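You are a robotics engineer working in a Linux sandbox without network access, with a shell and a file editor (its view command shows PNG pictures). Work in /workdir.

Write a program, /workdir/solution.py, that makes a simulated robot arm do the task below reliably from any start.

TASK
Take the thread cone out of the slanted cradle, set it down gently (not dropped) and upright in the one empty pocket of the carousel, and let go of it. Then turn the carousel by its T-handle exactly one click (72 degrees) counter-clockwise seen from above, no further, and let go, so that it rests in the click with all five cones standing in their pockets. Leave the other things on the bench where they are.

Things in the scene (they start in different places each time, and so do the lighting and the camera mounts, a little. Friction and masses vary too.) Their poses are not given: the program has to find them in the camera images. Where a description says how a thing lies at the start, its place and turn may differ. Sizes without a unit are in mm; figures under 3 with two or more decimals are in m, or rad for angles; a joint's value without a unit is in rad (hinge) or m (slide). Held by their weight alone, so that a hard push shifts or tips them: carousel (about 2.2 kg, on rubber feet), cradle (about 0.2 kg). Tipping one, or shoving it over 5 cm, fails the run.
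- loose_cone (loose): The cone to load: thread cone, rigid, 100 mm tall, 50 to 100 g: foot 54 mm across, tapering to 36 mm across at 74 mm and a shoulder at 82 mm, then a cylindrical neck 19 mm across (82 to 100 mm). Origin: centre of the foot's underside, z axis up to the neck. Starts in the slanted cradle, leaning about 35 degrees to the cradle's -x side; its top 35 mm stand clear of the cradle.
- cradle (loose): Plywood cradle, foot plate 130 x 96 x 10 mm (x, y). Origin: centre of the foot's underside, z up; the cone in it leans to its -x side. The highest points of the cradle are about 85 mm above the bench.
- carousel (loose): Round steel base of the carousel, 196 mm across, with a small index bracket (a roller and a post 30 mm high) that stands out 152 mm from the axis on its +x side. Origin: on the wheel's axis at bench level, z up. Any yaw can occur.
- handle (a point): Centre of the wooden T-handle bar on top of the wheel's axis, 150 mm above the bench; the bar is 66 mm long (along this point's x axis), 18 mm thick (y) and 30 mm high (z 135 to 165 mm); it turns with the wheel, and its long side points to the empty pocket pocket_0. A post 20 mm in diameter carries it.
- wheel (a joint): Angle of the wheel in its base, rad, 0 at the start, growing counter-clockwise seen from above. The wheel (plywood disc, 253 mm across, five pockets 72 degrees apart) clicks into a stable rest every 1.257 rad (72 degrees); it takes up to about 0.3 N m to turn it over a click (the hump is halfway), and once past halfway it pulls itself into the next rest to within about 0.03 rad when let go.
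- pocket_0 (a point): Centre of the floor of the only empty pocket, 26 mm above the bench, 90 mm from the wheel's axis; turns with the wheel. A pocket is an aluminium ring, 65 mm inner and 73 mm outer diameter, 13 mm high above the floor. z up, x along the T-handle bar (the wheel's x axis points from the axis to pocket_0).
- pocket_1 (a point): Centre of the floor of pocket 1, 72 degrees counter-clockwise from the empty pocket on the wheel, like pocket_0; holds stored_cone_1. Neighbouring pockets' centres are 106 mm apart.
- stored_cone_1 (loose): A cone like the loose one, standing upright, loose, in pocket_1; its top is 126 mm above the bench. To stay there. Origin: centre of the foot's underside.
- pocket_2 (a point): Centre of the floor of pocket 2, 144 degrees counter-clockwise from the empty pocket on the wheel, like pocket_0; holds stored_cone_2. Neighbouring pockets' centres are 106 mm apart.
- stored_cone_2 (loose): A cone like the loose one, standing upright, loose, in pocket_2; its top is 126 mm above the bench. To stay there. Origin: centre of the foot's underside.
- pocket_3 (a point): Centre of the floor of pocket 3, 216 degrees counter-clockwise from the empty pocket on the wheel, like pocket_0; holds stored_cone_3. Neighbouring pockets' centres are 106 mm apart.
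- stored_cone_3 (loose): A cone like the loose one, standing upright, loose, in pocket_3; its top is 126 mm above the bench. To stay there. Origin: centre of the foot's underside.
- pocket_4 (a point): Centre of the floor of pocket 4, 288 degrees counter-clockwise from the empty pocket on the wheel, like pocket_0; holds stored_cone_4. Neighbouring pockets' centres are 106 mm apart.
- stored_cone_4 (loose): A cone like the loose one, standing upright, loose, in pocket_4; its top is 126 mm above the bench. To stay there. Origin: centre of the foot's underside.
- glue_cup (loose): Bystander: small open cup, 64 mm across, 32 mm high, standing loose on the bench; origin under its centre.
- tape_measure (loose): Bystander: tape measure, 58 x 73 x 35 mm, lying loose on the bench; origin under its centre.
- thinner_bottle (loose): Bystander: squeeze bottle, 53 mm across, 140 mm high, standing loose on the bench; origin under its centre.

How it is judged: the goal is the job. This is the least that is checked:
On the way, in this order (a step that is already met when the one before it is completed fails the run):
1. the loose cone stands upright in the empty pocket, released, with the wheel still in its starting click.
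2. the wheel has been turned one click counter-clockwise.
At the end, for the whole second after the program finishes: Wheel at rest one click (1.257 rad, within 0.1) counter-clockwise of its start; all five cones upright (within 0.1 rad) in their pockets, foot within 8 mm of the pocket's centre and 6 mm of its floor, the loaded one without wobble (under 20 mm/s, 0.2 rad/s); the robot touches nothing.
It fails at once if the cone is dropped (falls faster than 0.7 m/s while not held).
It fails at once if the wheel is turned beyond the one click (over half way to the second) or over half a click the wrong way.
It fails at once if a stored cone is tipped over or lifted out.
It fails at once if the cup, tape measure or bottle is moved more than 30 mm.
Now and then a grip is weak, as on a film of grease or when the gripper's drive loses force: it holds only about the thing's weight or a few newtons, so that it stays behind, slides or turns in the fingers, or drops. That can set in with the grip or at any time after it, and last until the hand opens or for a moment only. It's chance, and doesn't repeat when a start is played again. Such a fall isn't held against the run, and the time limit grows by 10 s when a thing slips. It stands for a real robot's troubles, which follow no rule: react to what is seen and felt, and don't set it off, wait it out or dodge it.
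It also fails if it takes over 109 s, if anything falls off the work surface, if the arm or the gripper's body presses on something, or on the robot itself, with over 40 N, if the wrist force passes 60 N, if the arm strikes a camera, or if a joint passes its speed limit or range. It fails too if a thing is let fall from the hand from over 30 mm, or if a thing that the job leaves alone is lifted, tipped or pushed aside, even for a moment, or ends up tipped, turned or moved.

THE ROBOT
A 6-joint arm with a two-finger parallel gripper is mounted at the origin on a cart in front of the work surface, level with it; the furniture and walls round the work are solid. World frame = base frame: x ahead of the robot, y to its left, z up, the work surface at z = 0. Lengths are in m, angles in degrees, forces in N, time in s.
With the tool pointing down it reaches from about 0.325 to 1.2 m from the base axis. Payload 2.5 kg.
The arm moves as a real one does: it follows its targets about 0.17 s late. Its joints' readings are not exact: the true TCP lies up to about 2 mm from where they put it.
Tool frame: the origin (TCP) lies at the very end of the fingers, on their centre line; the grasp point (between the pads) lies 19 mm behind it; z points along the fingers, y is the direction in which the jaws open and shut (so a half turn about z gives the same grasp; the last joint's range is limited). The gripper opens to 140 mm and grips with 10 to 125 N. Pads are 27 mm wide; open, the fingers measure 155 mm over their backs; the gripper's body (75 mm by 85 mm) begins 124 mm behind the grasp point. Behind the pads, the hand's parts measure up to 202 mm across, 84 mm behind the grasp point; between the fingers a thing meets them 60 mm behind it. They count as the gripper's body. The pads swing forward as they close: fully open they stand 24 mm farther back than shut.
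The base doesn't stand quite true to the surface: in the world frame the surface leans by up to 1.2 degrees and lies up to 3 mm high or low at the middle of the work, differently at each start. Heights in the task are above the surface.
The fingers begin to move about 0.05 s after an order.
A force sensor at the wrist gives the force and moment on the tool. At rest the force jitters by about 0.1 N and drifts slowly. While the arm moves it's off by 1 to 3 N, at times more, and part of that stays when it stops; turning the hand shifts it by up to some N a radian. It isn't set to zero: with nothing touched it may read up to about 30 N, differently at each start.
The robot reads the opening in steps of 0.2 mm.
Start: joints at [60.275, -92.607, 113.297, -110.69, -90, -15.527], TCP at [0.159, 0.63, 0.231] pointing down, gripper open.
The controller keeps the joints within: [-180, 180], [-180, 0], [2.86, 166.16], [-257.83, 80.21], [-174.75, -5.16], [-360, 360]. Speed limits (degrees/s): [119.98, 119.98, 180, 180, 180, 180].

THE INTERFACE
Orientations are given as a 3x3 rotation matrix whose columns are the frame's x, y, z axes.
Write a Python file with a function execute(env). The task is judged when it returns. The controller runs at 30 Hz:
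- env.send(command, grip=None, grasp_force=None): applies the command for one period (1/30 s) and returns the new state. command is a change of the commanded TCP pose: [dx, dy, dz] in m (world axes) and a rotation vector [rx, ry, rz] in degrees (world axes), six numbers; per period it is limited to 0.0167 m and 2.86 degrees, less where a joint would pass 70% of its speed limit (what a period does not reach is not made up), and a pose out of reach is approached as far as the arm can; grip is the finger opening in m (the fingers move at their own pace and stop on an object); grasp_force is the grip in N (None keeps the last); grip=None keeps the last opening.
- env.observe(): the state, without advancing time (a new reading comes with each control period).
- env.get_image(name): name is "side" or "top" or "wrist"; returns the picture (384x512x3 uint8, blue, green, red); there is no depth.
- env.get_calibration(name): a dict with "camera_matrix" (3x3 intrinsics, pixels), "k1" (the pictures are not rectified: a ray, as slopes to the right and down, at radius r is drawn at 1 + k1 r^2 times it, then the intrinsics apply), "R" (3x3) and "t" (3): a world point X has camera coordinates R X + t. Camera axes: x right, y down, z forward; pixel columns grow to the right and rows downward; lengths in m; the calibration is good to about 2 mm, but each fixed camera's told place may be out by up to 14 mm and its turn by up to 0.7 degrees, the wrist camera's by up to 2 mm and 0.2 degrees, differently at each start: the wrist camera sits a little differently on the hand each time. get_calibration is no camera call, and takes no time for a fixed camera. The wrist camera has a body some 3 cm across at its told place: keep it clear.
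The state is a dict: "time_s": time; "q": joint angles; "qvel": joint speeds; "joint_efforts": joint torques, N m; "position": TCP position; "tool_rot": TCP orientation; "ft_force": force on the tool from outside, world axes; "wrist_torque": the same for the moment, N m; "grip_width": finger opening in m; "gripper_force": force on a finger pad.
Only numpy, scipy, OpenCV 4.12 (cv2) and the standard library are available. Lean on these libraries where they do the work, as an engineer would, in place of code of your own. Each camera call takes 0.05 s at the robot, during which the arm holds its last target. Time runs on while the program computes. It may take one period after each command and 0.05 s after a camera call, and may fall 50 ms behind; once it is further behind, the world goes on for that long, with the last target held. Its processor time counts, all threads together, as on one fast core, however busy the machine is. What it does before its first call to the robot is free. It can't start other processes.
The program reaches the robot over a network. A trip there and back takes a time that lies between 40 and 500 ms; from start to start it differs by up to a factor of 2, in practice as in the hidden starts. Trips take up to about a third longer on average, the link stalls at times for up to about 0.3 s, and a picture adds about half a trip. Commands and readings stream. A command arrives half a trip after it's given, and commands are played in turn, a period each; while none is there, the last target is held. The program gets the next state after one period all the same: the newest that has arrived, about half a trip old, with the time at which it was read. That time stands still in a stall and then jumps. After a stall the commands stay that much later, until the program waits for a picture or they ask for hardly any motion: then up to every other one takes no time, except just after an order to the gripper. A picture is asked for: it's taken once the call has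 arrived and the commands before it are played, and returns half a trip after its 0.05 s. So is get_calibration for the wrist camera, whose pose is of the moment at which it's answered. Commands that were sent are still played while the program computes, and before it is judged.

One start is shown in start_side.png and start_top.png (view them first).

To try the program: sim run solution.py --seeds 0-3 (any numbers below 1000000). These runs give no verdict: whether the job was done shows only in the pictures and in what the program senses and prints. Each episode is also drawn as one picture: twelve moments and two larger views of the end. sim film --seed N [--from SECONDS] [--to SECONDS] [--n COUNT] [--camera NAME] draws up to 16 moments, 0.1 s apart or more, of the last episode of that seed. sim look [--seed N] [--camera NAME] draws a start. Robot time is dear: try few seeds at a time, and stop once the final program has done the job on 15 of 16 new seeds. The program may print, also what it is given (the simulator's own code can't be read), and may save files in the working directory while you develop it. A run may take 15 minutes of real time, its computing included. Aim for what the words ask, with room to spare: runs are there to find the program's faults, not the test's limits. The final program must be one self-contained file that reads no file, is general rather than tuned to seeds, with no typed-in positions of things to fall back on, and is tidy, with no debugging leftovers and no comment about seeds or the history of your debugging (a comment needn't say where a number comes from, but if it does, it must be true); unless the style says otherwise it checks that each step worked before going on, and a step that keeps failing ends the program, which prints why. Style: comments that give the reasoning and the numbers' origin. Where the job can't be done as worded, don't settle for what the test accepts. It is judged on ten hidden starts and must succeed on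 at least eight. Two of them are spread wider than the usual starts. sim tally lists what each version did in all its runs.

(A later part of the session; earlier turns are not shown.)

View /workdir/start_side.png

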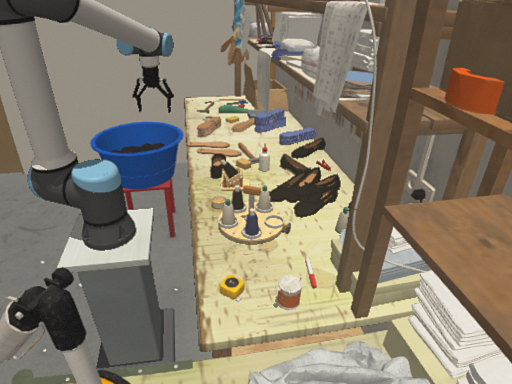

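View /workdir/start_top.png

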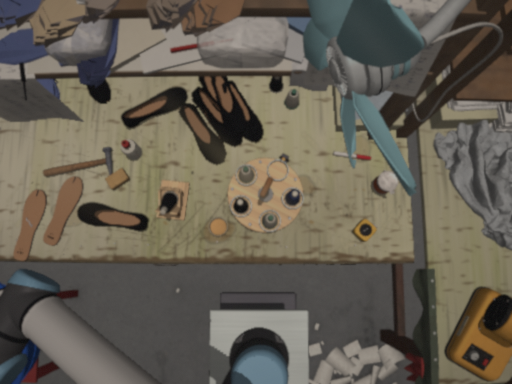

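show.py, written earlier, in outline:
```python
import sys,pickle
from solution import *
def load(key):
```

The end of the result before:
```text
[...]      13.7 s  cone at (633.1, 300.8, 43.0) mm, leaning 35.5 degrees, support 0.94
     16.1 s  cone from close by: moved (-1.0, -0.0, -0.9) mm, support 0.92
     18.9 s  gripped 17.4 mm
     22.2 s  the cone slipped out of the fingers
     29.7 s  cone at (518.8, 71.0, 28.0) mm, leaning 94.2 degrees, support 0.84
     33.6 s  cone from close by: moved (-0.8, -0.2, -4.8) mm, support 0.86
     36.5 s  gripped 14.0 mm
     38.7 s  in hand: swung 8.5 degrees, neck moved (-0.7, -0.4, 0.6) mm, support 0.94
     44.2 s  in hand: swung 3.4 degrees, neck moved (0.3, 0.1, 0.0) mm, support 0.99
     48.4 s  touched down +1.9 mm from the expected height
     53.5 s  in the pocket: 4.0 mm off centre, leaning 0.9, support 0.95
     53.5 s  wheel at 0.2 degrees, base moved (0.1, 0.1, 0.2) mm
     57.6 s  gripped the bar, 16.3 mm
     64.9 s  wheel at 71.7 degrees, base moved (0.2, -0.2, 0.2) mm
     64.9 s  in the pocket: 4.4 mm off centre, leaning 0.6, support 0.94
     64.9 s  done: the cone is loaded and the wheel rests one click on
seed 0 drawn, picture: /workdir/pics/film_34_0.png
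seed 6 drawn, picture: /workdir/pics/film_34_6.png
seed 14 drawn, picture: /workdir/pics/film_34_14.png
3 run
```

```bash
cd /workdir; sim run solution.py --seeds 1000-1007 > d/a.txt; grep -v "printed\|gripped the\|close by" d/a.txt | cut -c1-150
```

```text
seed 1000: ran (44.98 s, 0.82 s of it while the program computed)
  peaks (forces smoothed over 0.04 s; joint_speed as a share of its limit): {'wrist_N': 12.34, 'joint_speed': 0.56}
      9.4 s  carousel at (532.1, -63.4, -0.8) mm, yaw -106.9, support 0.96
     12.5 s  cone at (440.3, 239.2, 34.5) mm, leaning 35.1 degrees, support 0.95
     17.6 s  gripped 16.0 mm
     22.8 s  in hand: swung 0.4 degrees, neck moved (-1.7, 0.1, 0.3) mm, support 1.00
     28.6 s  touched down -1.8 mm from the expected height
     32.6 s  in the pocket: 0.6 mm off centre, leaning 0.3, support 0.95
     32.6 s  wheel at 0.2 degrees, base moved (0.2, 0.1, 0.3) mm
     43.4 s  wheel at 71.8 degrees, base moved (0.1, -0.1, 0.0) mm
     43.4 s  in the pocket: 0.3 mm off centre, leaning 0.5, support 1.00
     43.4 s  done: the cone is loaded and the wheel rests one click on
seed 1001: ran (43.73 s, 0.72 s of it while the program computed)
  peaks (forces smoothed over 0.04 s; joint_speed as a share of its limit): {'wrist_N': 7.33, 'joint_speed': 0.51}
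      9.6 s  carousel at (535.8, -128.4, -3.3) mm, yaw 128.6, support 0.98
     12.7 s  cone at (501.6, 225.4, 43.9) mm, leaning 33.5 degrees, support 0.98
     17.5 s  gripped 17.4 mm
     22.5 s  in hand: swung 0.9 degrees, neck moved (-0.5, -0.1, -0.0) mm, support 0.93
     27.6 s  touched down -0.7 mm from the expected height
     31.8 s  in the pocket: 0.8 mm off centre, leaning 0.7, support 0.99
     31.8 s  wheel at 0.1 degrees, base moved (-0.0, -0.1, 0.1) mm
     42.2 s  wheel at 71.8 degrees, base moved (0.1, -0.2, 0.2) mm
     42.2 s  in the pocket: 1.1 mm off centre, leaning 0.7, support 0.99
     42.2 s  done: the cone is loaded and the wheel rests one click on
seed 1002: ran (41.96 s, 0.68 s of it while the program computed)
  peaks (forces smoothed over 0.04 s; joint_speed as a share of its limit): {'wrist_N': 9.63, 'joint_speed': 0.5}
      8.9 s  carousel at (526.6, -90.7, 0.7) mm, yaw -40.0, support 0.98
     12.0 s  cone at (526.4, 241.0, 42.5) mm, leaning 34.7 degrees, support 0.99
     16.8 s  gripped 17.4 mm
     21.9 s  in hand: swung 1.1 degrees, neck moved (-0.3, -0.2, -0.0) mm, support 1.00
     26.3 s  touched down +0.5 mm from the expected height
     30.1 s  in the pocket: 1.1 mm off centre, leaning 0.5, support 0.95
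     30.1 s  wheel at -0.0 degrees, base moved (-0.3, 0.4, 0.2) mm
     40.4 s  wheel at 71.7 degrees, base moved (-0.0, -0.2, 0.4) mm
     40.4 s  in the pocket: 1.7 mm off centre, leaning 0.8, support 0.98
     40.4 s  done: the cone is loaded and the wheel rests one click on
seed 1003: ran (46.26 s, 0.97 s of it while the program computed)
  peaks (forces smoothed over 0.04 s; joint_speed as a share of its limit): {'wrist_N': 14.17, 'joint_speed': 0.52}
     10.0 s  carousel at (518.7, -101.9, -1.0) mm, yaw 57.7, support 0.97
     13.5 s  cone at (602.9, 281.3, 46.0) mm, leaning 34.3 degrees, support 0.98
     18.7 s  gripped 17.4 mm
     23.7 s  in hand: swung 0.6 degrees, neck moved (-0.7, -0.0, -0.0) mm, support 0.98
     29.3 s  touched down -1.0 mm from the expected height
     33.7 s  in the pocket: 0.6 mm off centre, leaning 0.3, support 0.93
     33.7 s  wheel at -0.1 degrees, base moved (0.1, -0.1, 0.2) mm
     44.7 s  wheel at 71.8 degrees, base moved (0.2, -0.1, 0.1) mm
     44.7 s  in the pocket: 0.2 mm off centre, leaning 0.4, support 0.98
     44.7 s  done: the cone is loaded and the wheel rests one click on
seed 1004: ran (43.44 s, 0.79 s of it while the program computed)
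  peaks (forces smoothed over 0.04 s; joint_speed as a share of its limit): {'wrist_N': 8.13, 'joint_speed': 0.49}
      9.2 s  carousel at (511.5, -115.7, -3.5) mm, yaw -43.1, support 0.99
     12.5 s  cone at (578.5, 287.0, 47.3) mm, leaning 35.0 degrees, support 0.99
     17.4 s  gripped 17.4 mm
     22.6 s  in hand: swung 1.3 degrees, neck moved (-0.4, -0.1, -0.0) mm, support 1.00
     27.7 s  touched down -0.8 mm from the expected height
     31.6 s  in the pocket: 1.0 mm off centre, leaning 0.5, support 0.93
     31.6 s  wheel at -0.3 degrees, base moved (-0.3, 0.2, 0.3) mm
     41.9 s  wheel at 71.8 degrees, base moved (0.0, -0.2, 0.3) mm
     41.9 s  in the pocket: 1.7 mm off centre, leaning 0.7, support 1.00
     41.9 s  done: the cone is loaded and the wheel rests one click on
seed 1005: ran (44.37 s, 0.75 s of it while the program computed)
  peaks (forces smoothed over 0.04 s; joint_speed as a share of its limit): {'wrist_N': 9.32, 'joint_speed': 0.56}
      9.7 s  carousel at (514.6, -27.4, -2.7) mm, yaw 49.8, support 0.98
     12.8 s  cone at (519.0, 237.3, 44.1) mm, leaning 33.7 degrees, support 0.99
     17.8 s  gripped 17.4 mm
     22.5 s  in hand: swung 1.3 degrees, neck moved (-0.4, -0.0, -0.0) mm, support 1.00
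     27.8 s  touched down -1.1 mm from the expected height
     32.0 s  in the pocket: 1.2 mm off centre, leaning 0.6, support 0.98
     32.0 s  wheel at 0.0 degrees, base moved (-0.0, -0.2, 0.0) mm
     42.8 s  wheel at 71.8 degrees, base moved (0.1, -0.3, -0.1) mm
     42.8 s  in the pocket: 0.8 mm off centre, leaning 0.4, support 0.99
     42.8 s  done: the cone is loaded and the wheel rests one click on
seed 1006: ran (47.61 s, 1.11 s of it while the program computed)
  peaks (forces smoothed over 0.04 s; joint_speed as a share of its limit): {'wrist_N': 14.03, 'joint_speed': 0.58}
     10.4 s  carousel at (524.7, -64.0, -1.4) mm, yaw -94.5, support 0.97
     14.0 s  cone at (523.2, 210.7, 46.0) mm, leaning 35.0 degrees, support 0.98
     19.2 s  gripped 17.4 mm
     24.5 s  in hand: swung 0.5 degrees, neck moved (-0.7, -0.1, -0.1) mm, support 0.91
     30.2 s  touched down -0.7 mm from the expected height
     34.6 s  in the pocket: 0.7 mm off centre, leaning 0.7, support 0.89
     34.6 s  wheel at 0.1 degrees, base moved (0.1, 0.1, 0.2) mm
     46.0 s  wheel at 71.8 degrees, base moved (0.1, 0.2, 0.1) mm
     46.0 s  in the pocket: 0.5 mm off centre, leaning 1.1, support 0.94
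     46.0 s  done: the cone is loaded and the wheel rests one click on
seed 1007: ran (42.69 s, 0.71 s of it while the program computed)
  peaks (forces smoothed over 0.04 s; joint_speed as a share of its limit): {'wrist_N': 12.49, 'joint_speed': 0.58}
      9.0 s  carousel at (514.1, -40.2, -1.4) mm, yaw -109.3, support 0.96
     11.9 s  cone at (533.4, 241.2, 39.5) mm, leaning 35.6 degrees, support 0.99
     16.6 s  gripped 17.4 mm
     21.6 s  in hand: swung 0.7 degrees, neck moved (-0.9, -0.1, -0.0) mm, support 0.96
     26.9 s  touched down -1.2 mm from the expected height
     30.8 s  in the pocket: 1.3 mm off centre, leaning 0.3, support 0.93
     30.8 s  wheel at 0.0 degrees, base moved (0.2, 0.1, 0.2) mm
     41.2 s  wheel at 71.8 degrees, base moved (0.0, 0.1, 0.1) mm
     41.2 s  in the pocket: 1.2 mm off centre, leaning 0.8, support 0.95
     41.2 s  done: the cone is loaded and the wheel rests one click on
seed 1000 drawn, picture: /workdir/pics/film_42_1000.png
seed 1001 drawn, picture: /workdir/pics/film_42_1001.png
seed 1002 drawn, picture: /workdir/pics/film_42_1002.png
seed 1003 drawn, picture: /workdir/pics/film_42_1003.png
seed 1004 drawn, picture: /workdir/pics/film_42_1004.png
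seed 1005 drawn, picture: /workdir/pics/film_42_1005.png
seed 1006 drawn, picture: /workdir/pics/film_42_1006.png
seed 1007 drawn, picture: /workdir/pics/film_42_1007.png
8 run
```

View /workdir/pics/film_42_1000.png

```bash
cd /workdir; cat > t15.py <<'E'
from show import *
import collections
V,F,L=load(43538)
class A: pass
j=Job.__new__(Job);j.arm=A();j.arm.mount=Pose(*F[1][4]);j.arm.state={'q':[0,0,0,0,0,-40]};j.clutter=KDTree(np.empty((0,2)))
rng=np.random.default_rng(1);cnt=collections.Counter();worst=[]
for i in range(300):
    j.carousel=Pose(np.array([rng.uniform(.47,.60),rng.uniform(-.19,.03),0]),rot(UP,rng.uniform(0,360)))
    while 1:
        c=Pose(np.array([rng.uniform(.38,.70),rng.uniform(.1,.42),.043]),rot(UP,rng.uniform(70,220))@rot(ACROSS,35))
        if np.linalg.norm(c.p-j.carousel.p)>.22: break
    j.cradle=Pose(c.p*[1,1,0],rot(UP,azimuth(-c.axis)));j.arm.state['q'][5]=-40
    r=j.plan_grasp(c)
    if not r: cnt['no']+=1;print(c.p,round(azimuth(c.axis)),j.carousel.p,round(j.carousel.yaw));continue
    t,h=r;cnt[round(angle_between(h.axis,-UP))]+=1;j.arm.state['q']=list(joint_angles(t));e=j.plan_setting_down(h)
    hi=e.shifted(.164*UP);a=t.shifted(.05*c.axis+.01*UP)
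    path=smooth_path([a,a.shifted((hi.p[2]-a.p[2])*UP),hi],[0,.3,1.6])
    pts=np.vstack([p.points[::4] for p in CONE])
    worst.append((min(j.clearance((p@h).apply(pts)) for p in path[::2]),max(joint_angles(p)[2] for p in path[::2]),np.linalg.norm(path[-1].p-hi.p)))
w=np.array(worst);print(cnt,'cone clearance',w[:,0].min(),'elbow',w[:,1].max(),w[:,2].max())
E
python3 t15.py; sed -n 1,330p solution.py
```

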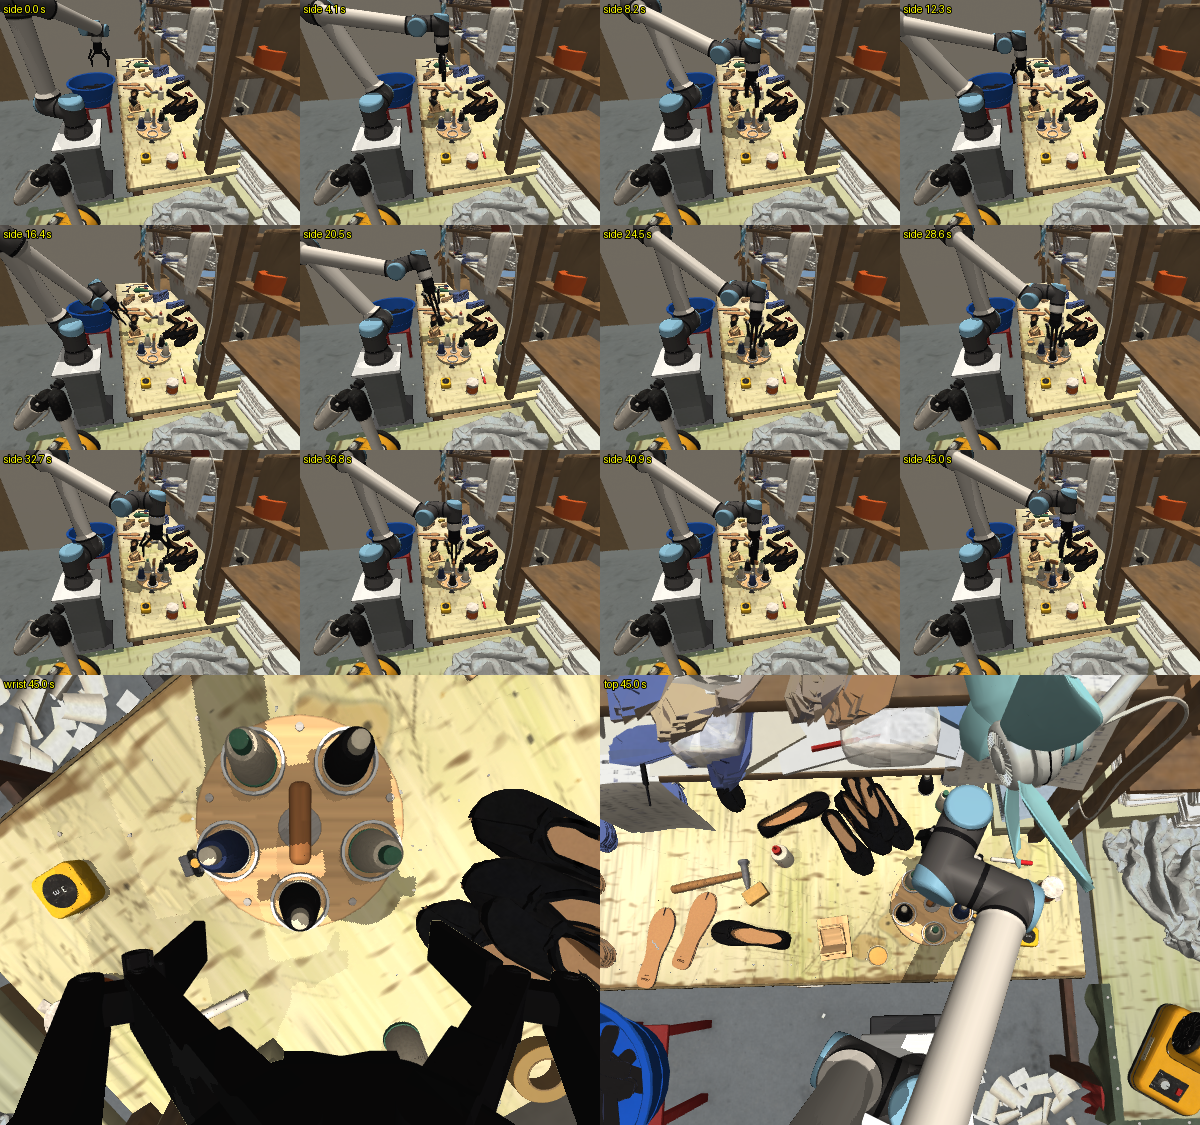

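```text
Counter({0: 243, 15: 54, 25: 3}) cone clearance 0.020897796998283952 elbow 155.5553569802929 2.2247786310271853e-16
"""Load the thread cone into the carousel's empty pocket, then turn the carousel one click.

The top camera gives the carousel's rough place. Everything else is measured with the wrist
camera, by fitting the outlines of simple solid models to its pictures. The cone is held by its
neck, set down by touch, and looked for again if it slips. Each step is checked before the next.

Lengths are in m (model sizes in mm), angles in degrees, forces in N.
"""
import itertools
from collections import namedtuple

import cv2
import numpy as np
from scipy.optimize import least_squares
from scipy.spatial import KDTree
from scipy.spatial.transform import Rotation

cv2.setNumThreads(1)  # Processor time counts over all threads, so more of them gain nothing.

MM = 1e-3
RATE = 30  # control periods per second
AHEAD, ACROSS, UP = np.eye(3)


class Setback(Exception):
    """A step did not work; it may be tried again after a new look at the scene."""


class GiveUp(Exception):
    """The job cannot be finished."""


# ------------------------------------------------------------------------------- geometry

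class Pose(namedtuple("Pose", "p R")):
    """A rigid frame: origin p, axes in the columns of R."""

    @property
    def axis(self):
        return self.R[:, 2]

    @property
    def yaw(self):
        return azimuth(self.R[:, 0])

    def apply(self, points):
        return np.asarray(points) @ self.R.T + self.p

    def __matmul__(self, other):
        return Pose(self.apply(other.p), self.R @ other.R)

    def inverse(self):
        return Pose(-self.R.T @ self.p, self.R.T)

    def shifted(self, offset):
        return Pose(self.p + offset, self.R)

    def turned(self, R, pivot):
        """Rotated by R about a point, both given in this frame."""
        return self @ Pose(pivot - R @ pivot, R)

    def nudged(self, step, pivot=np.zeros(3)):
        """Moved by a shift and a rotation vector (rad), both given in this frame."""
        return self.turned(Rotation.from_rotvec(step[3:6]).as_matrix(), pivot).shifted(self.R @ step[:3])


def rot(axis, degrees):
    return Rotation.from_rotvec(axis * degrees, degrees=True).as_matrix()


def unit(v):
    return v / np.linalg.norm(v)


def angle_between(a, b):
    return np.degrees(np.arccos(np.clip(unit(a) @ unit(b), -1, 1)))


def rotation_between(a, b):
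    """Rotation vector, in degrees and world axes, that takes pose a's axes to pose b's."""
    return Rotation.from_matrix(b.R @ a.R.T).as_rotvec(degrees=True)


def azimuth(v):
    return np.degrees(np.arctan2(v[1], v[0]))


def wrap(degrees):
    return (degrees + 180) % 360 - 180


def in_mm(v):
    return "({:.1f}, {:.1f}, {:.1f}) mm".format(*v / MM)


def pointing_down(yaw):
    return rot(UP, yaw) @ np.diag([1.0, -1.0, -1.0])


def lathe(*profile):
    """Points on a solid of revolution, given as (diameter, height) pairs in mm."""
    a = np.linspace(0, 2 * np.pi, 36, endpoint=False)
    return MM * np.vstack([np.c_[d / 2 * np.cos(a), d / 2 * np.sin(a), np.full(len(a), z)] for d, z in profile])


def box(x, y, z):
    """All combinations of the given coordinates, which are in mm."""
    return MM * np.array(list(itertools.product(x, y, z)), float)


# --------------------------------------------------------------------------------- models
# A model is a list of convex parts. `edge` names the colour feature that drops across the
# part's outline; parts without one only hide others. Sizes are from the task unless noted.

Part = namedtuple("Part", "name points edge")
DARK, PALE, ORANGE, WOOD = range(4)

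# Where the black winding begins and ends was measured in wrist pictures.
CONE = [Part("foot", lathe((54, 0), (50, 9.3)), None),
        Part("thread", lathe((50, 9.3), (36, 75.5), (26, 82)), DARK),
        Part("neck", lathe((19, 82), (19, 100)), PALE)]
CONE_MIDDLE, NECK = 40 * MM * UP, 92 * MM * UP
NECK_WIDTH = 19 * MM

# Postures in which the cone is looked for: (lean, height of its middle above the bench).
IN_CRADLE = [(35, 0.075)]  # the height as measured with the wrist camera
ANYHOW = IN_CRADLE + [(0, 0.05), (65, 0.05), (97, 0.023), (97, 0.06)]  # 97: on its tapered side

CLICK = 72.0
POCKETS = np.array([rot(UP, CLICK * i) @ [90 * MM, 0, 26 * MM] for i in range(5)])
BAR_CENTRE, BAR_WIDTH = 150 * MM * UP, 18 * MM


def carousel_model(loaded):
    ball = np.array([unit(v) for v in box(*[(-5, -2, 0, 2, 5)] * 3) if np.abs(v).max() > 4 * MM])
    bar = box((-27, 27), (-3, 3), (141, 159))[:, None] + 6 * MM * ball  # the bar's edges are rounded
    parts = [Part("bar", bar.reshape(-1, 3), ORANGE), Part("post", lathe((20, 26), (20, 135)), None)]
    parts += [Part("ring", lathe((73, 0), (73, 13)) + pocket, PALE) for pocket in POCKETS]
    parts += [Part("cone", lathe((54, 0), (36, 74), (19, 100)) + pocket, None)
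              for pocket in POCKETS[0 if loaded else 1:]]
    return parts


def finger_tip(opening):
    """Tool z of the finger tips, in mm: they swing back on an arc, by 24 mm when fully open."""
    return -24 * (opening / 0.14) ** 2


def finger_pieces(opening):
    """Convex pieces around pads and links, in the tool frame; they cover the fingers in the pictures."""
    half, tip = opening / MM / 2, finger_tip(opening)
    knuckle = box((-14, 14), (half, half + 31), (tip - 66,))
    pieces = [box((-13.5, 0, 13.5), (half, half + 7.5), (tip, tip - 12, tip - 25, tip - 66)),
              np.vstack([box((-13.5, 13.5), (half, half + 12), (tip - 40,)), knuckle]),
              np.vstack([knuckle, box((-19, 19), (half, half + 31), (tip - 90,)), box((-19, 19), (0, 63), (-155,))])]
    return [piece * [1, side, 1] for piece in pieces for side in (1, -1)]


# --------------------------------------------------------------------------------- vision

def colour_features(image, dark_range):
    """DARK is 1 at the darkest level nearby and fades out over `dark_range` of the bench's brightness.

    A local black level is needed because glare on the lens greys parts of the picture. The other
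    features are colour ratios, which shadows hardly change; the 20 grey levels added to their
    denominators keep noise in black areas from counting as colour.
    """
    b, g, r = cv2.split(image.astype(np.float32))
    level = np.maximum(r, g)
    relative = level / np.percentile(level[::4, ::4], 75)
    black = cv2.erode(cv2.blur(relative, (5, 5)), np.ones((41, 41), np.uint8))
    black = cv2.blur(np.minimum(black, 0.3), (21, 21)) + 0.08  # 0.08 covers shading and noise
    dark = np.clip(1 - (relative - black) / dark_range, 0, 1)
    return cv2.merge([dark, b / (level + 20), (r - g) / (r + 20), (r - b) / (r + 20)])


def camera_pose(calibration):
    return Pose(np.array(calibration["t"]), np.array(calibration["R"])).inverse()


def fill(canvas, pixels, value):
    cv2.fillConvexPoly(canvas, cv2.convexHull(np.round(pixels * 16).astype(np.int32)), value, shift=4)


class View:
    """A picture with its camera model."""

    def __init__(self, image, calibration, camera, dark_range):
        self.features = colour_features(image, dark_range)
        self.K, self.k1 = np.array(calibration["camera_matrix"]), calibration["k1"]
        self.camera = camera

    def project(self, points, camera=None):
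        local = (camera or self.camera).inverse().apply(points)
        slope = local[..., :2] / np.maximum(local[..., 2:], 0.01)
        r2 = np.minimum((slope ** 2).sum(-1, keepdims=True), 2.0)  # capped, or far points would fold back in
        return slope * (1 + self.k1 * r2) * self.K[0, 0] + self.K[:2, 2]

    def locate(self, pixels, height):
        """The points at a given height that the pixels show."""
        pixels = np.asarray(pixels, float)
        slopes = cv2.undistortPoints(pixels.reshape(-1, 1, 2), self.K, np.array([self.k1, 0, 0, 0]))[:, 0]
        rays = np.c_[slopes, np.ones(len(slopes))] @ self.camera.R.T
        return (self.camera.p + rays * (height - self.camera.p[2]) / rays[:, 2:]).reshape(*pixels.shape[:-1], 3)

    def sample(self, pixels):
        return cv2.remap(self.features, pixels.astype(np.float32), None, cv2.INTER_LINEAR,
                         borderMode=cv2.BORDER_REPLICATE)

    def pixels_per_metre(self, point):
        return self.K[0, 0] / ((point - self.camera.p) @ self.camera.axis)

    def near_to_far(self, model, pose):
        return sorted(model, key=lambda part: np.linalg.norm(pose.apply(part.points.mean(0)) - self.camera.p))


class WristView(View):
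    """A wrist picture, with the tool's pose and a mask of what the hand hides."""

    def __init__(self, image, calibration, tool, mount, opening):
        # The winding shows at about 0.1 of the bench's brightness, shadows at about 0.4.
        super().__init__(image, calibration, tool @ mount, dark_range=0.25)
        self.tool, self.opening = tool, opening
        hidden = np.zeros(image.shape[:2], np.uint8)
        for piece in finger_pieces(opening):
            fill(hidden, self.project(tool.apply(piece)), 1)
        self.hidden = cv2.dilate(hidden, np.ones((5, 5), np.uint8))


def search_carousel(view, around, reach):
    """Rough pose of the carousel: four dull spots on a circle, with wood between them and in the fifth place.

    The score is the worst wood spot against the worst cone spot, so one strong patch cannot fake it.
    """
    cell, height = 4 * MM, 0.05
    steps = np.arange(-reach - 0.11, reach + 0.11, cell)
    x, y = np.meshgrid(around[0] + steps, around[1] + steps, indexing="ij")
    plan = view.sample(view.project(np.dstack([x, y, np.full_like(x, height)])))
    wood = cv2.GaussianBlur(plan[..., WOOD] - 0.15 * plan[..., DARK], (0, 0), 0.01 / cell)
    border = int(0.11 / cell)
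    inner = len(steps) - 2 * border

    def seen_at(spots):
        return [wood[i:i + inner, j:j + inner] for i, j in border + np.round(spots[:, :2] / cell).astype(int)]

    yaws = np.arange(0, 360, 3)
    scores = []
    for yaw in yaws:
        pockets = POCKETS @ rot(UP, yaw).T
        gaps = 1.1 * POCKETS @ rot(UP, yaw + CLICK / 2).T
        scores.append(np.min(seen_at(gaps) + seen_at(pockets[:1]), 0) - np.max(seen_at(pockets[1:]), 0))
    k, i, j = np.unravel_index(np.argmax(scores), np.shape(scores))
    return Pose(np.array([x[border + i, 0], y[0, border + j], 0.0]), rot(UP, yaws[k]))


def search_bar(view, carousel, turns):
    """The carousel pose, of those turned by `turns`, that puts the bar's top where the picture is orange."""
    top = box(range(-28, 29, 4), (-6, 0, 6), (163,))
    poses = [carousel.turned(rot(UP, turn), np.zeros(3)) for turn in turns]
    return max(poses, key=lambda pose: view.sample(view.project(pose.apply(top))[None])[..., ORANGE].mean())


def match_cone(view, pose, reach):
    """Slide a drawing of the cone over the picture by up to `reach`; returns the best score and pose.

    It scores a dark body and a pale neck against a margin that is neither: up to about 1.4.
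    """
    weights = {"margin": (-1, -0.6, 0, 0), "foot": (0, 0, 0, 0), "thread": (1.3, 0, 0, 0), "neck": (-0.3, 0.6, 0, 0)}
    labels = {name: i for i, name in enumerate(weights, 1)}
    middle = pose.apply(CONE_MIDDLE)
    margin, slide = (max(1, round(size * view.pixels_per_metre(middle))) for size in (7 * MM, reach))
    drawn = [(part.name, view.project(pose.apply(part.points))) for part in view.near_to_far(CONE, pose)[::-1]]
    left, top, width, height = cv2.boundingRect(np.vstack([pixels for _, pixels in drawn]).astype(np.float32))
    corner, size = np.array([left, top]) - margin, np.array([width, height]) + 2 * margin
    drawing = np.zeros(size[::-1], np.uint8)
    for name, pixels in drawn:
        fill(drawing, pixels - corner, labels[name])
    grown = cv2.dilate(drawing, cv2.getStructuringElement(cv2.MORPH_ELLIPSE, (2 * margin + 1,) * 2))
    drawing[(drawing == 0) & (grown > 0)] = labels["margin"]
    area = np.maximum(np.bincount(drawing.ravel(), minlength=len(labels) + 1), 1)
    kernel = (np.array([(0, 0, 0, 0), *weights.values()]) / area[:, None]).astype(np.float32)[drawing]
    window = view.sample(np.dstack(np.meshgrid(*map(np.arange, size + 2 * slide))) + corner - slide)
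    _, score, _, best = cv2.minMaxLoc(cv2.matchTemplate(window, kernel, cv2.TM_CCORR))
    return score, pose.shifted(view.locate(view.project(middle) + best - slide, middle[2]) - middle)


def search_cone(view, near, postures, reach):
    """For each posture, the best (score, pose) around a point, over all directions of lean."""
    for lean, height in postures:
        middle = view.locate(view.project(near), height)
        axes = [rot(UP, towards) @ rot(ACROSS, lean) for towards in (range(0, 360, 15) if lean else [0])]
        yield max((match_cone(view, Pose(middle - R @ CONE_MIDDLE, R), reach) for R in axes), key=lambda hit: hit[0])


def dark_spots(view, height):
    """Places of dark blobs about as wide as the cone, the most distinct first."""
    dark = np.ascontiguousarray(view.features[..., DARK])
    scale = view.pixels_per_metre(view.locate(view.K[:2, 2], height))
    blob = cv2.GaussianBlur(dark, (0, 0), 0.014 * scale) - cv2.GaussianBlur(dark, (0, 0), 0.035 * scale)
    rows, columns = np.nonzero((blob == cv2.dilate(blob, np.ones((21, 21)))) & (blob > 0.15) & (view.hidden == 0))
    return [view.locate((columns[i], rows[i]), height) for i in np.argsort(-blob[rows, columns])]


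def find_clutter(view, known):
    """Places (x, y) that do not look like bare bench, apart from the `known` solids (arrays of points).

    Cup and tape measure are much warmer in colour than the bench, its stains only a little;
    bottle and shoes are duller.
    """
    features = cv2.blur(view.features, (3, 3))
    warmth = features[..., WOOD] - np.median(features[..., WOOD][view.hidden == 0])
    odd = ((warmth > 0.24) | (warmth - 0.1 * features[..., DARK] < -0.19)).astype(np.uint8)
    explained = view.hidden.copy()
    for points in known:
        fill(explained, view.project(points), 1)
    kernel = np.ones((7, 7), np.uint8)
    odd = cv2.morphologyEx(odd & (1 - cv2.dilate(explained, kernel)), cv2.MORPH_OPEN, kernel)
    pixels = 3 * np.argwhere(odd[::3, ::3])[:, ::-1]
    places = view.locate(pixels, 0.02)[:, :2] if len(pixels) else np.empty((0, 2))
    return places[places[:, 0] > 0.325]  # Nearer than the arm's reach there is only the floor and the cart.


EDGE_SPACING = 2.5  # pixels; about the blur's width, so that samples along an edge are independent


def outline(view, model, pose):
    """The model's visible outline: per part, its feature, model points, their pixels and outward normals."""
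    covered = view.hidden.copy()
    for part in view.near_to_far(model, pose):
        pixels = view.project(pose.apply(part.points))
```

```bash
cd /workdir; sim run solution.py --seeds 1008-1015 > d/b.txt; grep -v "printed\|gripped the\|close by\|drawn" d/b.txt | cut -c1-150; python3 -c "
import cv2,glob,numpy as np
ims=[cv2.resize(cv2.imread(sorted(glob.glob(f'pics/film_*_{s}.png'))[-1])[675:,:600],(480,360)) for s in range(1000,1016)]
cv2.imwrite('d/m.png',np.vstack([np.hstack(ims[i:i+4]) for i in range(0,16,4)]))"; sim tally | tail -30
```

View /workdir/d/m.png

```text
seed 1008: ran (45.08 s, 0.78 s of it while the program computed)
  peaks (forces smoothed over 0.04 s; joint_speed as a share of its limit): {'wrist_N': 10.05, 'joint_speed': 0.6}
     10.2 s  carousel at (517.8, -40.5, 0.3) mm, yaw 173.9, support 0.98
     13.2 s  cone at (470.6, 223.1, 45.1) mm, leaning 34.3 degrees, support 1.00
     18.5 s  gripped 17.4 mm
     23.6 s  in hand: swung 2.5 degrees, neck moved (0.1, -0.3, 0.0) mm, support 0.88
     28.2 s  touched down +1.1 mm from the expected height
     32.5 s  in the pocket: 0.2 mm off centre, leaning 0.5, support 0.91
     32.5 s  wheel at 0.2 degrees, base moved (0.3, 0.2, 0.4) mm
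     43.5 s  wheel at 71.8 degrees, base moved (0.2, -0.1, 0.3) mm
     43.5 s  in the pocket: 0.3 mm off centre, leaning 0.4, support 0.95
     43.5 s  done: the cone is loaded and the wheel rests one click on
seed 1009: ran (43.68 s, 0.92 s of it while the program computed)
  peaks (forces smoothed over 0.04 s; joint_speed as a share of its limit): {'wrist_N': 10.56, 'joint_speed': 0.47}
      9.0 s  carousel at (513.5, -94.1, -2.5) mm, yaw -78.8, support 0.99
     12.2 s  cone at (537.9, 254.0, 45.9) mm, leaning 34.9 degrees, support 0.97
     17.0 s  gripped 17.4 mm
     22.4 s  in hand: swung 0.9 degrees, neck moved (-0.6, -0.1, -0.0) mm, support 1.00
     27.8 s  touched down -1.4 mm from the expected height
     31.7 s  in the pocket: 0.6 mm off centre, leaning 0.6, support 0.92
     31.7 s  wheel at -0.1 degrees, base moved (-0.3, 0.4, 0.1) mm
     42.2 s  wheel at 71.8 degrees, base moved (-0.1, 0.0, 0.2) mm
     42.2 s  in the pocket: 1.3 mm off centre, leaning 0.5, support 0.99
     42.2 s  done: the cone is loaded and the wheel rests one click on
seed 1010: ran (44.09 s, 0.83 s of it while the program computed)
  peaks (forces smoothed over 0.04 s; joint_speed as a share of its limit): {'wrist_N': 14.84, 'joint_speed': 0.55}
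      9.1 s  carousel at (515.0, -71.1, 1.2) mm, yaw 173.1, support 0.97
     12.7 s  cone at (556.8, 351.6, 47.9) mm, leaning 34.5 degrees, support 0.93
     17.5 s  gripped 17.4 mm
     22.8 s  in hand: swung 0.4 degrees, neck moved (-1.6, 0.0, -0.1) mm, support 0.96
     27.9 s  touched down -0.8 mm from the expected height
     31.7 s  in the pocket: 1.3 mm off centre, leaning 0.5, support 0.96
     31.7 s  wheel at 0.1 degrees, base moved (0.2, 0.1, 0.3) mm
     42.6 s  wheel at 71.8 degrees, base moved (0.1, -0.2, 0.4) mm
     42.6 s  in the pocket: 1.2 mm off centre, leaning 0.5, support 0.96
     42.6 s  done: the cone is loaded and the wheel rests one click on
seed 1011: ran (42.33 s, 0.91 s of it while the program computed)
  peaks (forces smoothed over 0.04 s; joint_speed as a share of its limit): {'wrist_N': 15.2, 'joint_speed': 0.55}
      9.7 s  carousel at (522.2, -68.4, 0.2) mm, yaw -150.6, support 0.95
     12.7 s  cone at (437.1, 126.1, 43.2) mm, leaning 34.5 degrees, support 0.96
     17.6 s  gripped 16.0 mm
     22.5 s  in hand: swung 0.5 degrees, neck moved (1.2, -0.2, -0.1) mm, support 0.97
     25.9 s  touched down +2.9 mm from the expected height
     29.9 s  in the pocket: 0.6 mm off centre, leaning 0.4, support 0.85
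     29.9 s  wheel at 0.1 degrees, base moved (0.8, 0.2, 0.4) mm
     40.8 s  wheel at 71.7 degrees, base moved (0.6, 0.2, 0.2) mm
     40.8 s  in the pocket: 1.3 mm off centre, leaning 0.5, support 0.89
     40.8 s  done: the cone is loaded and the wheel rests one click on
seed 1012: ran (43.86 s, 0.76 s of it while the program computed)
  peaks (forces smoothed over 0.04 s; joint_speed as a share of its limit): {'wrist_N': 8.76, 'joint_speed': 0.58}
      9.6 s  carousel at (523.4, -44.0, 2.9) mm, yaw 129.5, support 0.99
     12.7 s  cone at (541.0, 251.7, 43.2) mm, leaning 35.0 degrees, support 0.99
     17.7 s  gripped 17.4 mm
     22.5 s  in hand: swung 0.9 degrees, neck moved (-0.5, -0.2, -0.0) mm, support 0.98
     27.4 s  touched down +0.2 mm from the expected height
     31.5 s  in the pocket: 0.5 mm off centre, leaning 0.4, support 0.92
     31.5 s  wheel at 0.2 degrees, base moved (-0.1, 0.2, 0.1) mm
     42.2 s  wheel at 71.8 degrees, base moved (0.2, -0.0, 0.4) mm
     42.2 s  in the pocket: 0.4 mm off centre, leaning 0.8, support 0.95
     42.2 s  done: the cone is loaded and the wheel rests one click on
seed 1013: ran (44.97 s, 0.78 s of it while the program computed)
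  peaks (forces smoothed over 0.04 s; joint_speed as a share of its limit): {'wrist_N': 9.78, 'joint_speed': 0.51}
      9.9 s  carousel at (543.0, -121.5, -4.5) mm, yaw -19.0, support 0.98
     13.0 s  cone at (502.8, 159.2, 42.0) mm, leaning 33.3 degrees, support 1.00
     17.9 s  gripped 17.4 mm
     22.9 s  in hand: swung 0.8 degrees, neck moved (-0.7, 0.1, -0.1) mm, support 0.98
     28.4 s  touched down -1.2 mm from the expected height
     32.6 s  in the pocket: 1.6 mm off centre, leaning 0.8, support 0.95
     32.6 s  wheel at -0.3 degrees, base moved (0.0, 0.0, 0.1) mm
     43.3 s  wheel at 71.7 degrees, base moved (0.1, -0.2, 0.2) mm
     43.3 s  in the pocket: 1.4 mm off centre, leaning 0.7, support 0.97
     43.3 s  done: the cone is loaded and the wheel rests one click on
seed 1014: ran (47.03 s, 0.78 s of it while the program computed)
  peaks (forces smoothed over 0.04 s; joint_speed as a share of its limit): {'wrist_N': 13.45, 'joint_speed': 0.56}
     10.1 s  carousel at (528.7, -65.6, -1.5) mm, yaw 177.1, support 0.98
     13.3 s  cone at (478.5, 274.1, 38.6) mm, leaning 35.0 degrees, support 0.99
     18.6 s  gripped 17.4 mm
     23.8 s  in hand: swung 0.8 degrees, neck moved (-0.6, 0.0, -0.1) mm, support 0.95
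     29.9 s  touched down -1.9 mm from the expected height
     34.3 s  in the pocket: 1.3 mm off centre, leaning 0.3, support 0.95
     34.3 s  wheel at 0.2 degrees, base moved (0.3, -0.1, 0.4) mm
     45.4 s  wheel at 71.8 degrees, base moved (0.2, -0.2, 0.5) mm
     45.4 s  in the pocket: 1.0 mm off centre, leaning 1.0, support 1.00
     45.4 s  done: the cone is loaded and the wheel rests one click on
seed 1015: ran (43.55 s, 0.78 s of it while the program computed)
  peaks (forces smoothed over 0.04 s; joint_speed as a share of its limit): {'wrist_N': 12.92, 'joint_speed': 0.58}
      9.1 s  carousel at (525.7, -63.3, 0.3) mm, yaw -146.5, support 0.97
     12.1 s  cone at (427.7, 265.2, 43.7) mm, leaning 35.7 degrees, support 1.00
     16.9 s  gripped 16.0 mm
     22.2 s  in hand: swung 0.4 degrees, neck moved (-1.4, 0.1, 0.2) mm, support 0.97
     27.7 s  touched down -1.7 mm from the expected height
     31.6 s  in the pocket: 0.3 mm off centre, leaning 1.0, support 0.91
     31.6 s  wheel at 0.0 degrees, base moved (0.4, 0.1, 0.4) mm
     42.0 s  wheel at 71.9 degrees, base moved (0.1, -0.1, 0.1) mm
     42.0 s  in the pocket: 0.4 mm off centre, leaning 0.7, support 0.91
     42.0 s  done: the cone is loaded and the wheel rests one click on
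8 run
version 1, p0.py: 1 runs, on seeds 0; peak wrist force 0 N, highest fall 0 mm, largest shift of a thing to be left alone 0 mm
version 2, p1.py: 2 runs, on seeds 0,4; peak wrist force 2 N, highest fall 0 mm, largest shift of a thing to be left alone 0 mm
version 3, dev.py: 2 runs, on seeds 0-1; peak wrist force 29 N, highest fall 0 mm, largest shift of a thing to be left alone 1 mm
version 4, dev.py: 3 runs, on seeds 1-3; peak wrist force 14 N, highest fall 0 mm, largest shift of a thing to be left alone 1 mm
version 5, dev.py: 6 runs, on seeds 4,6,11,14,20,25; peak wrist force 15 N, highest fall 0 mm, largest shift of a thing to be left alone 2 mm
version 6, dev.py: 4 runs, on seeds 0-2,20; peak wrist force 13 N, highest fall 140 mm, largest shift of a thing to be left alone 2 mm
version 7, dev.py: 5 runs, on seeds 0,3-4,14,20; peak wrist force 14 N, highest fall 129 mm, largest shift of a thing to be left alone 55 mm
version 8, dev.py: 5 runs, on seeds 2,4,6,11,25; peak wrist force 12 N, highest fall 116 mm, largest shift of a thing to be left alone 22 mm
version 9, dev.py: 3 runs, on seeds 6,11,25; peak wrist force 30 N, highest fall 142 mm, largest shift of a thing to be left alone 3 mm
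version 10, dev.py: 3 runs, on seeds 0,6,14; peak wrist force 18 N, highest fall 135 mm, largest shift of a thing to be left alone 2 mm
version 11, solution.py as it stands: 16 runs, on seeds 1000-1015; peak wrist force 15 N, highest fall 0 mm, largest shift of a thing to be left alone 2 mm
```

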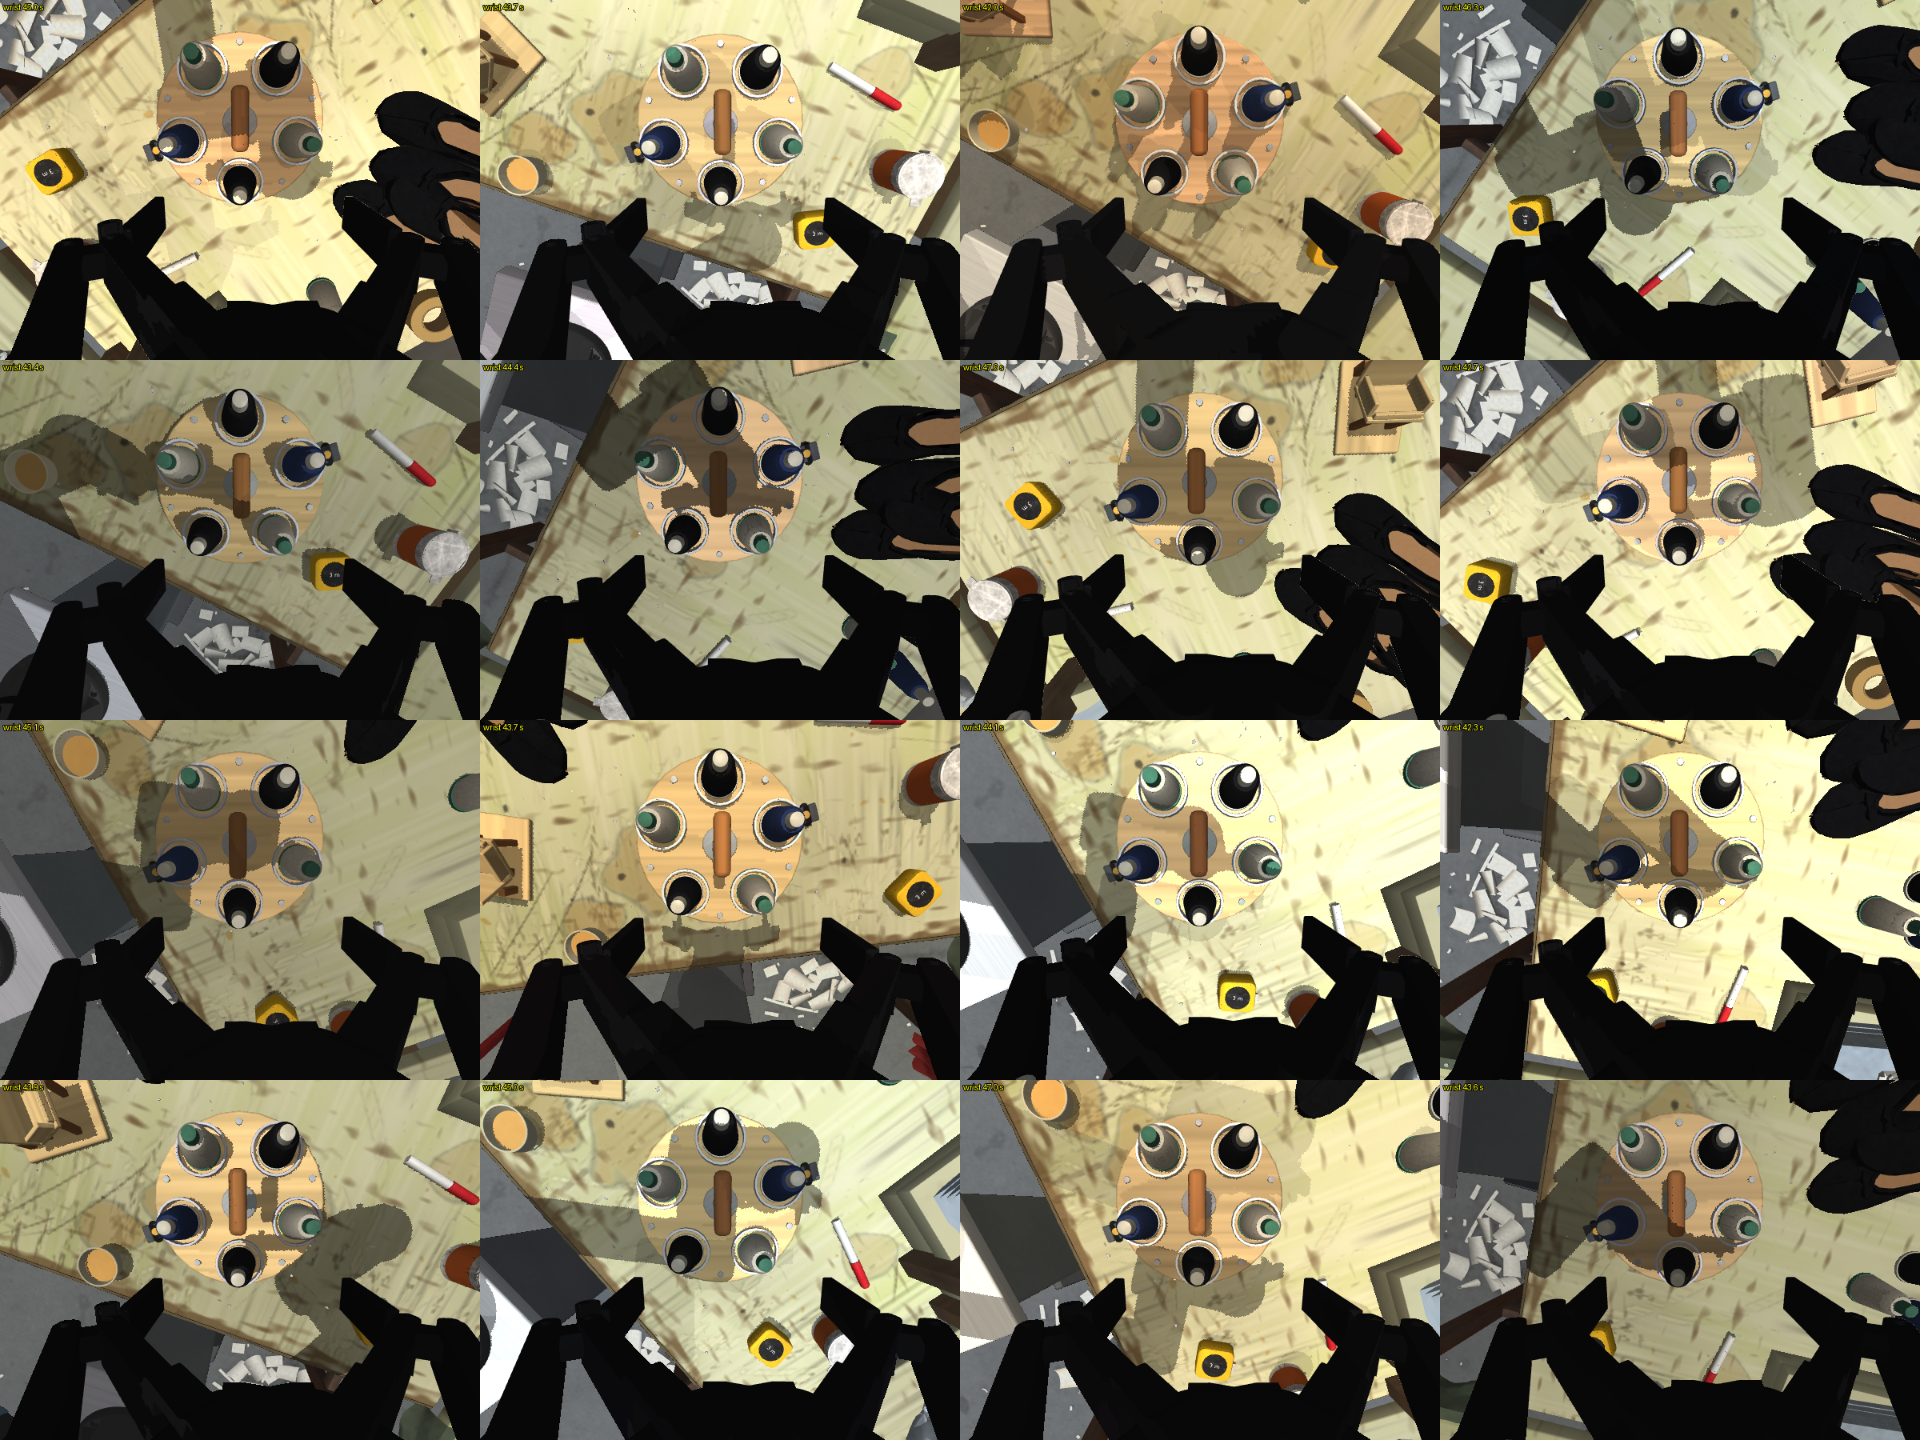

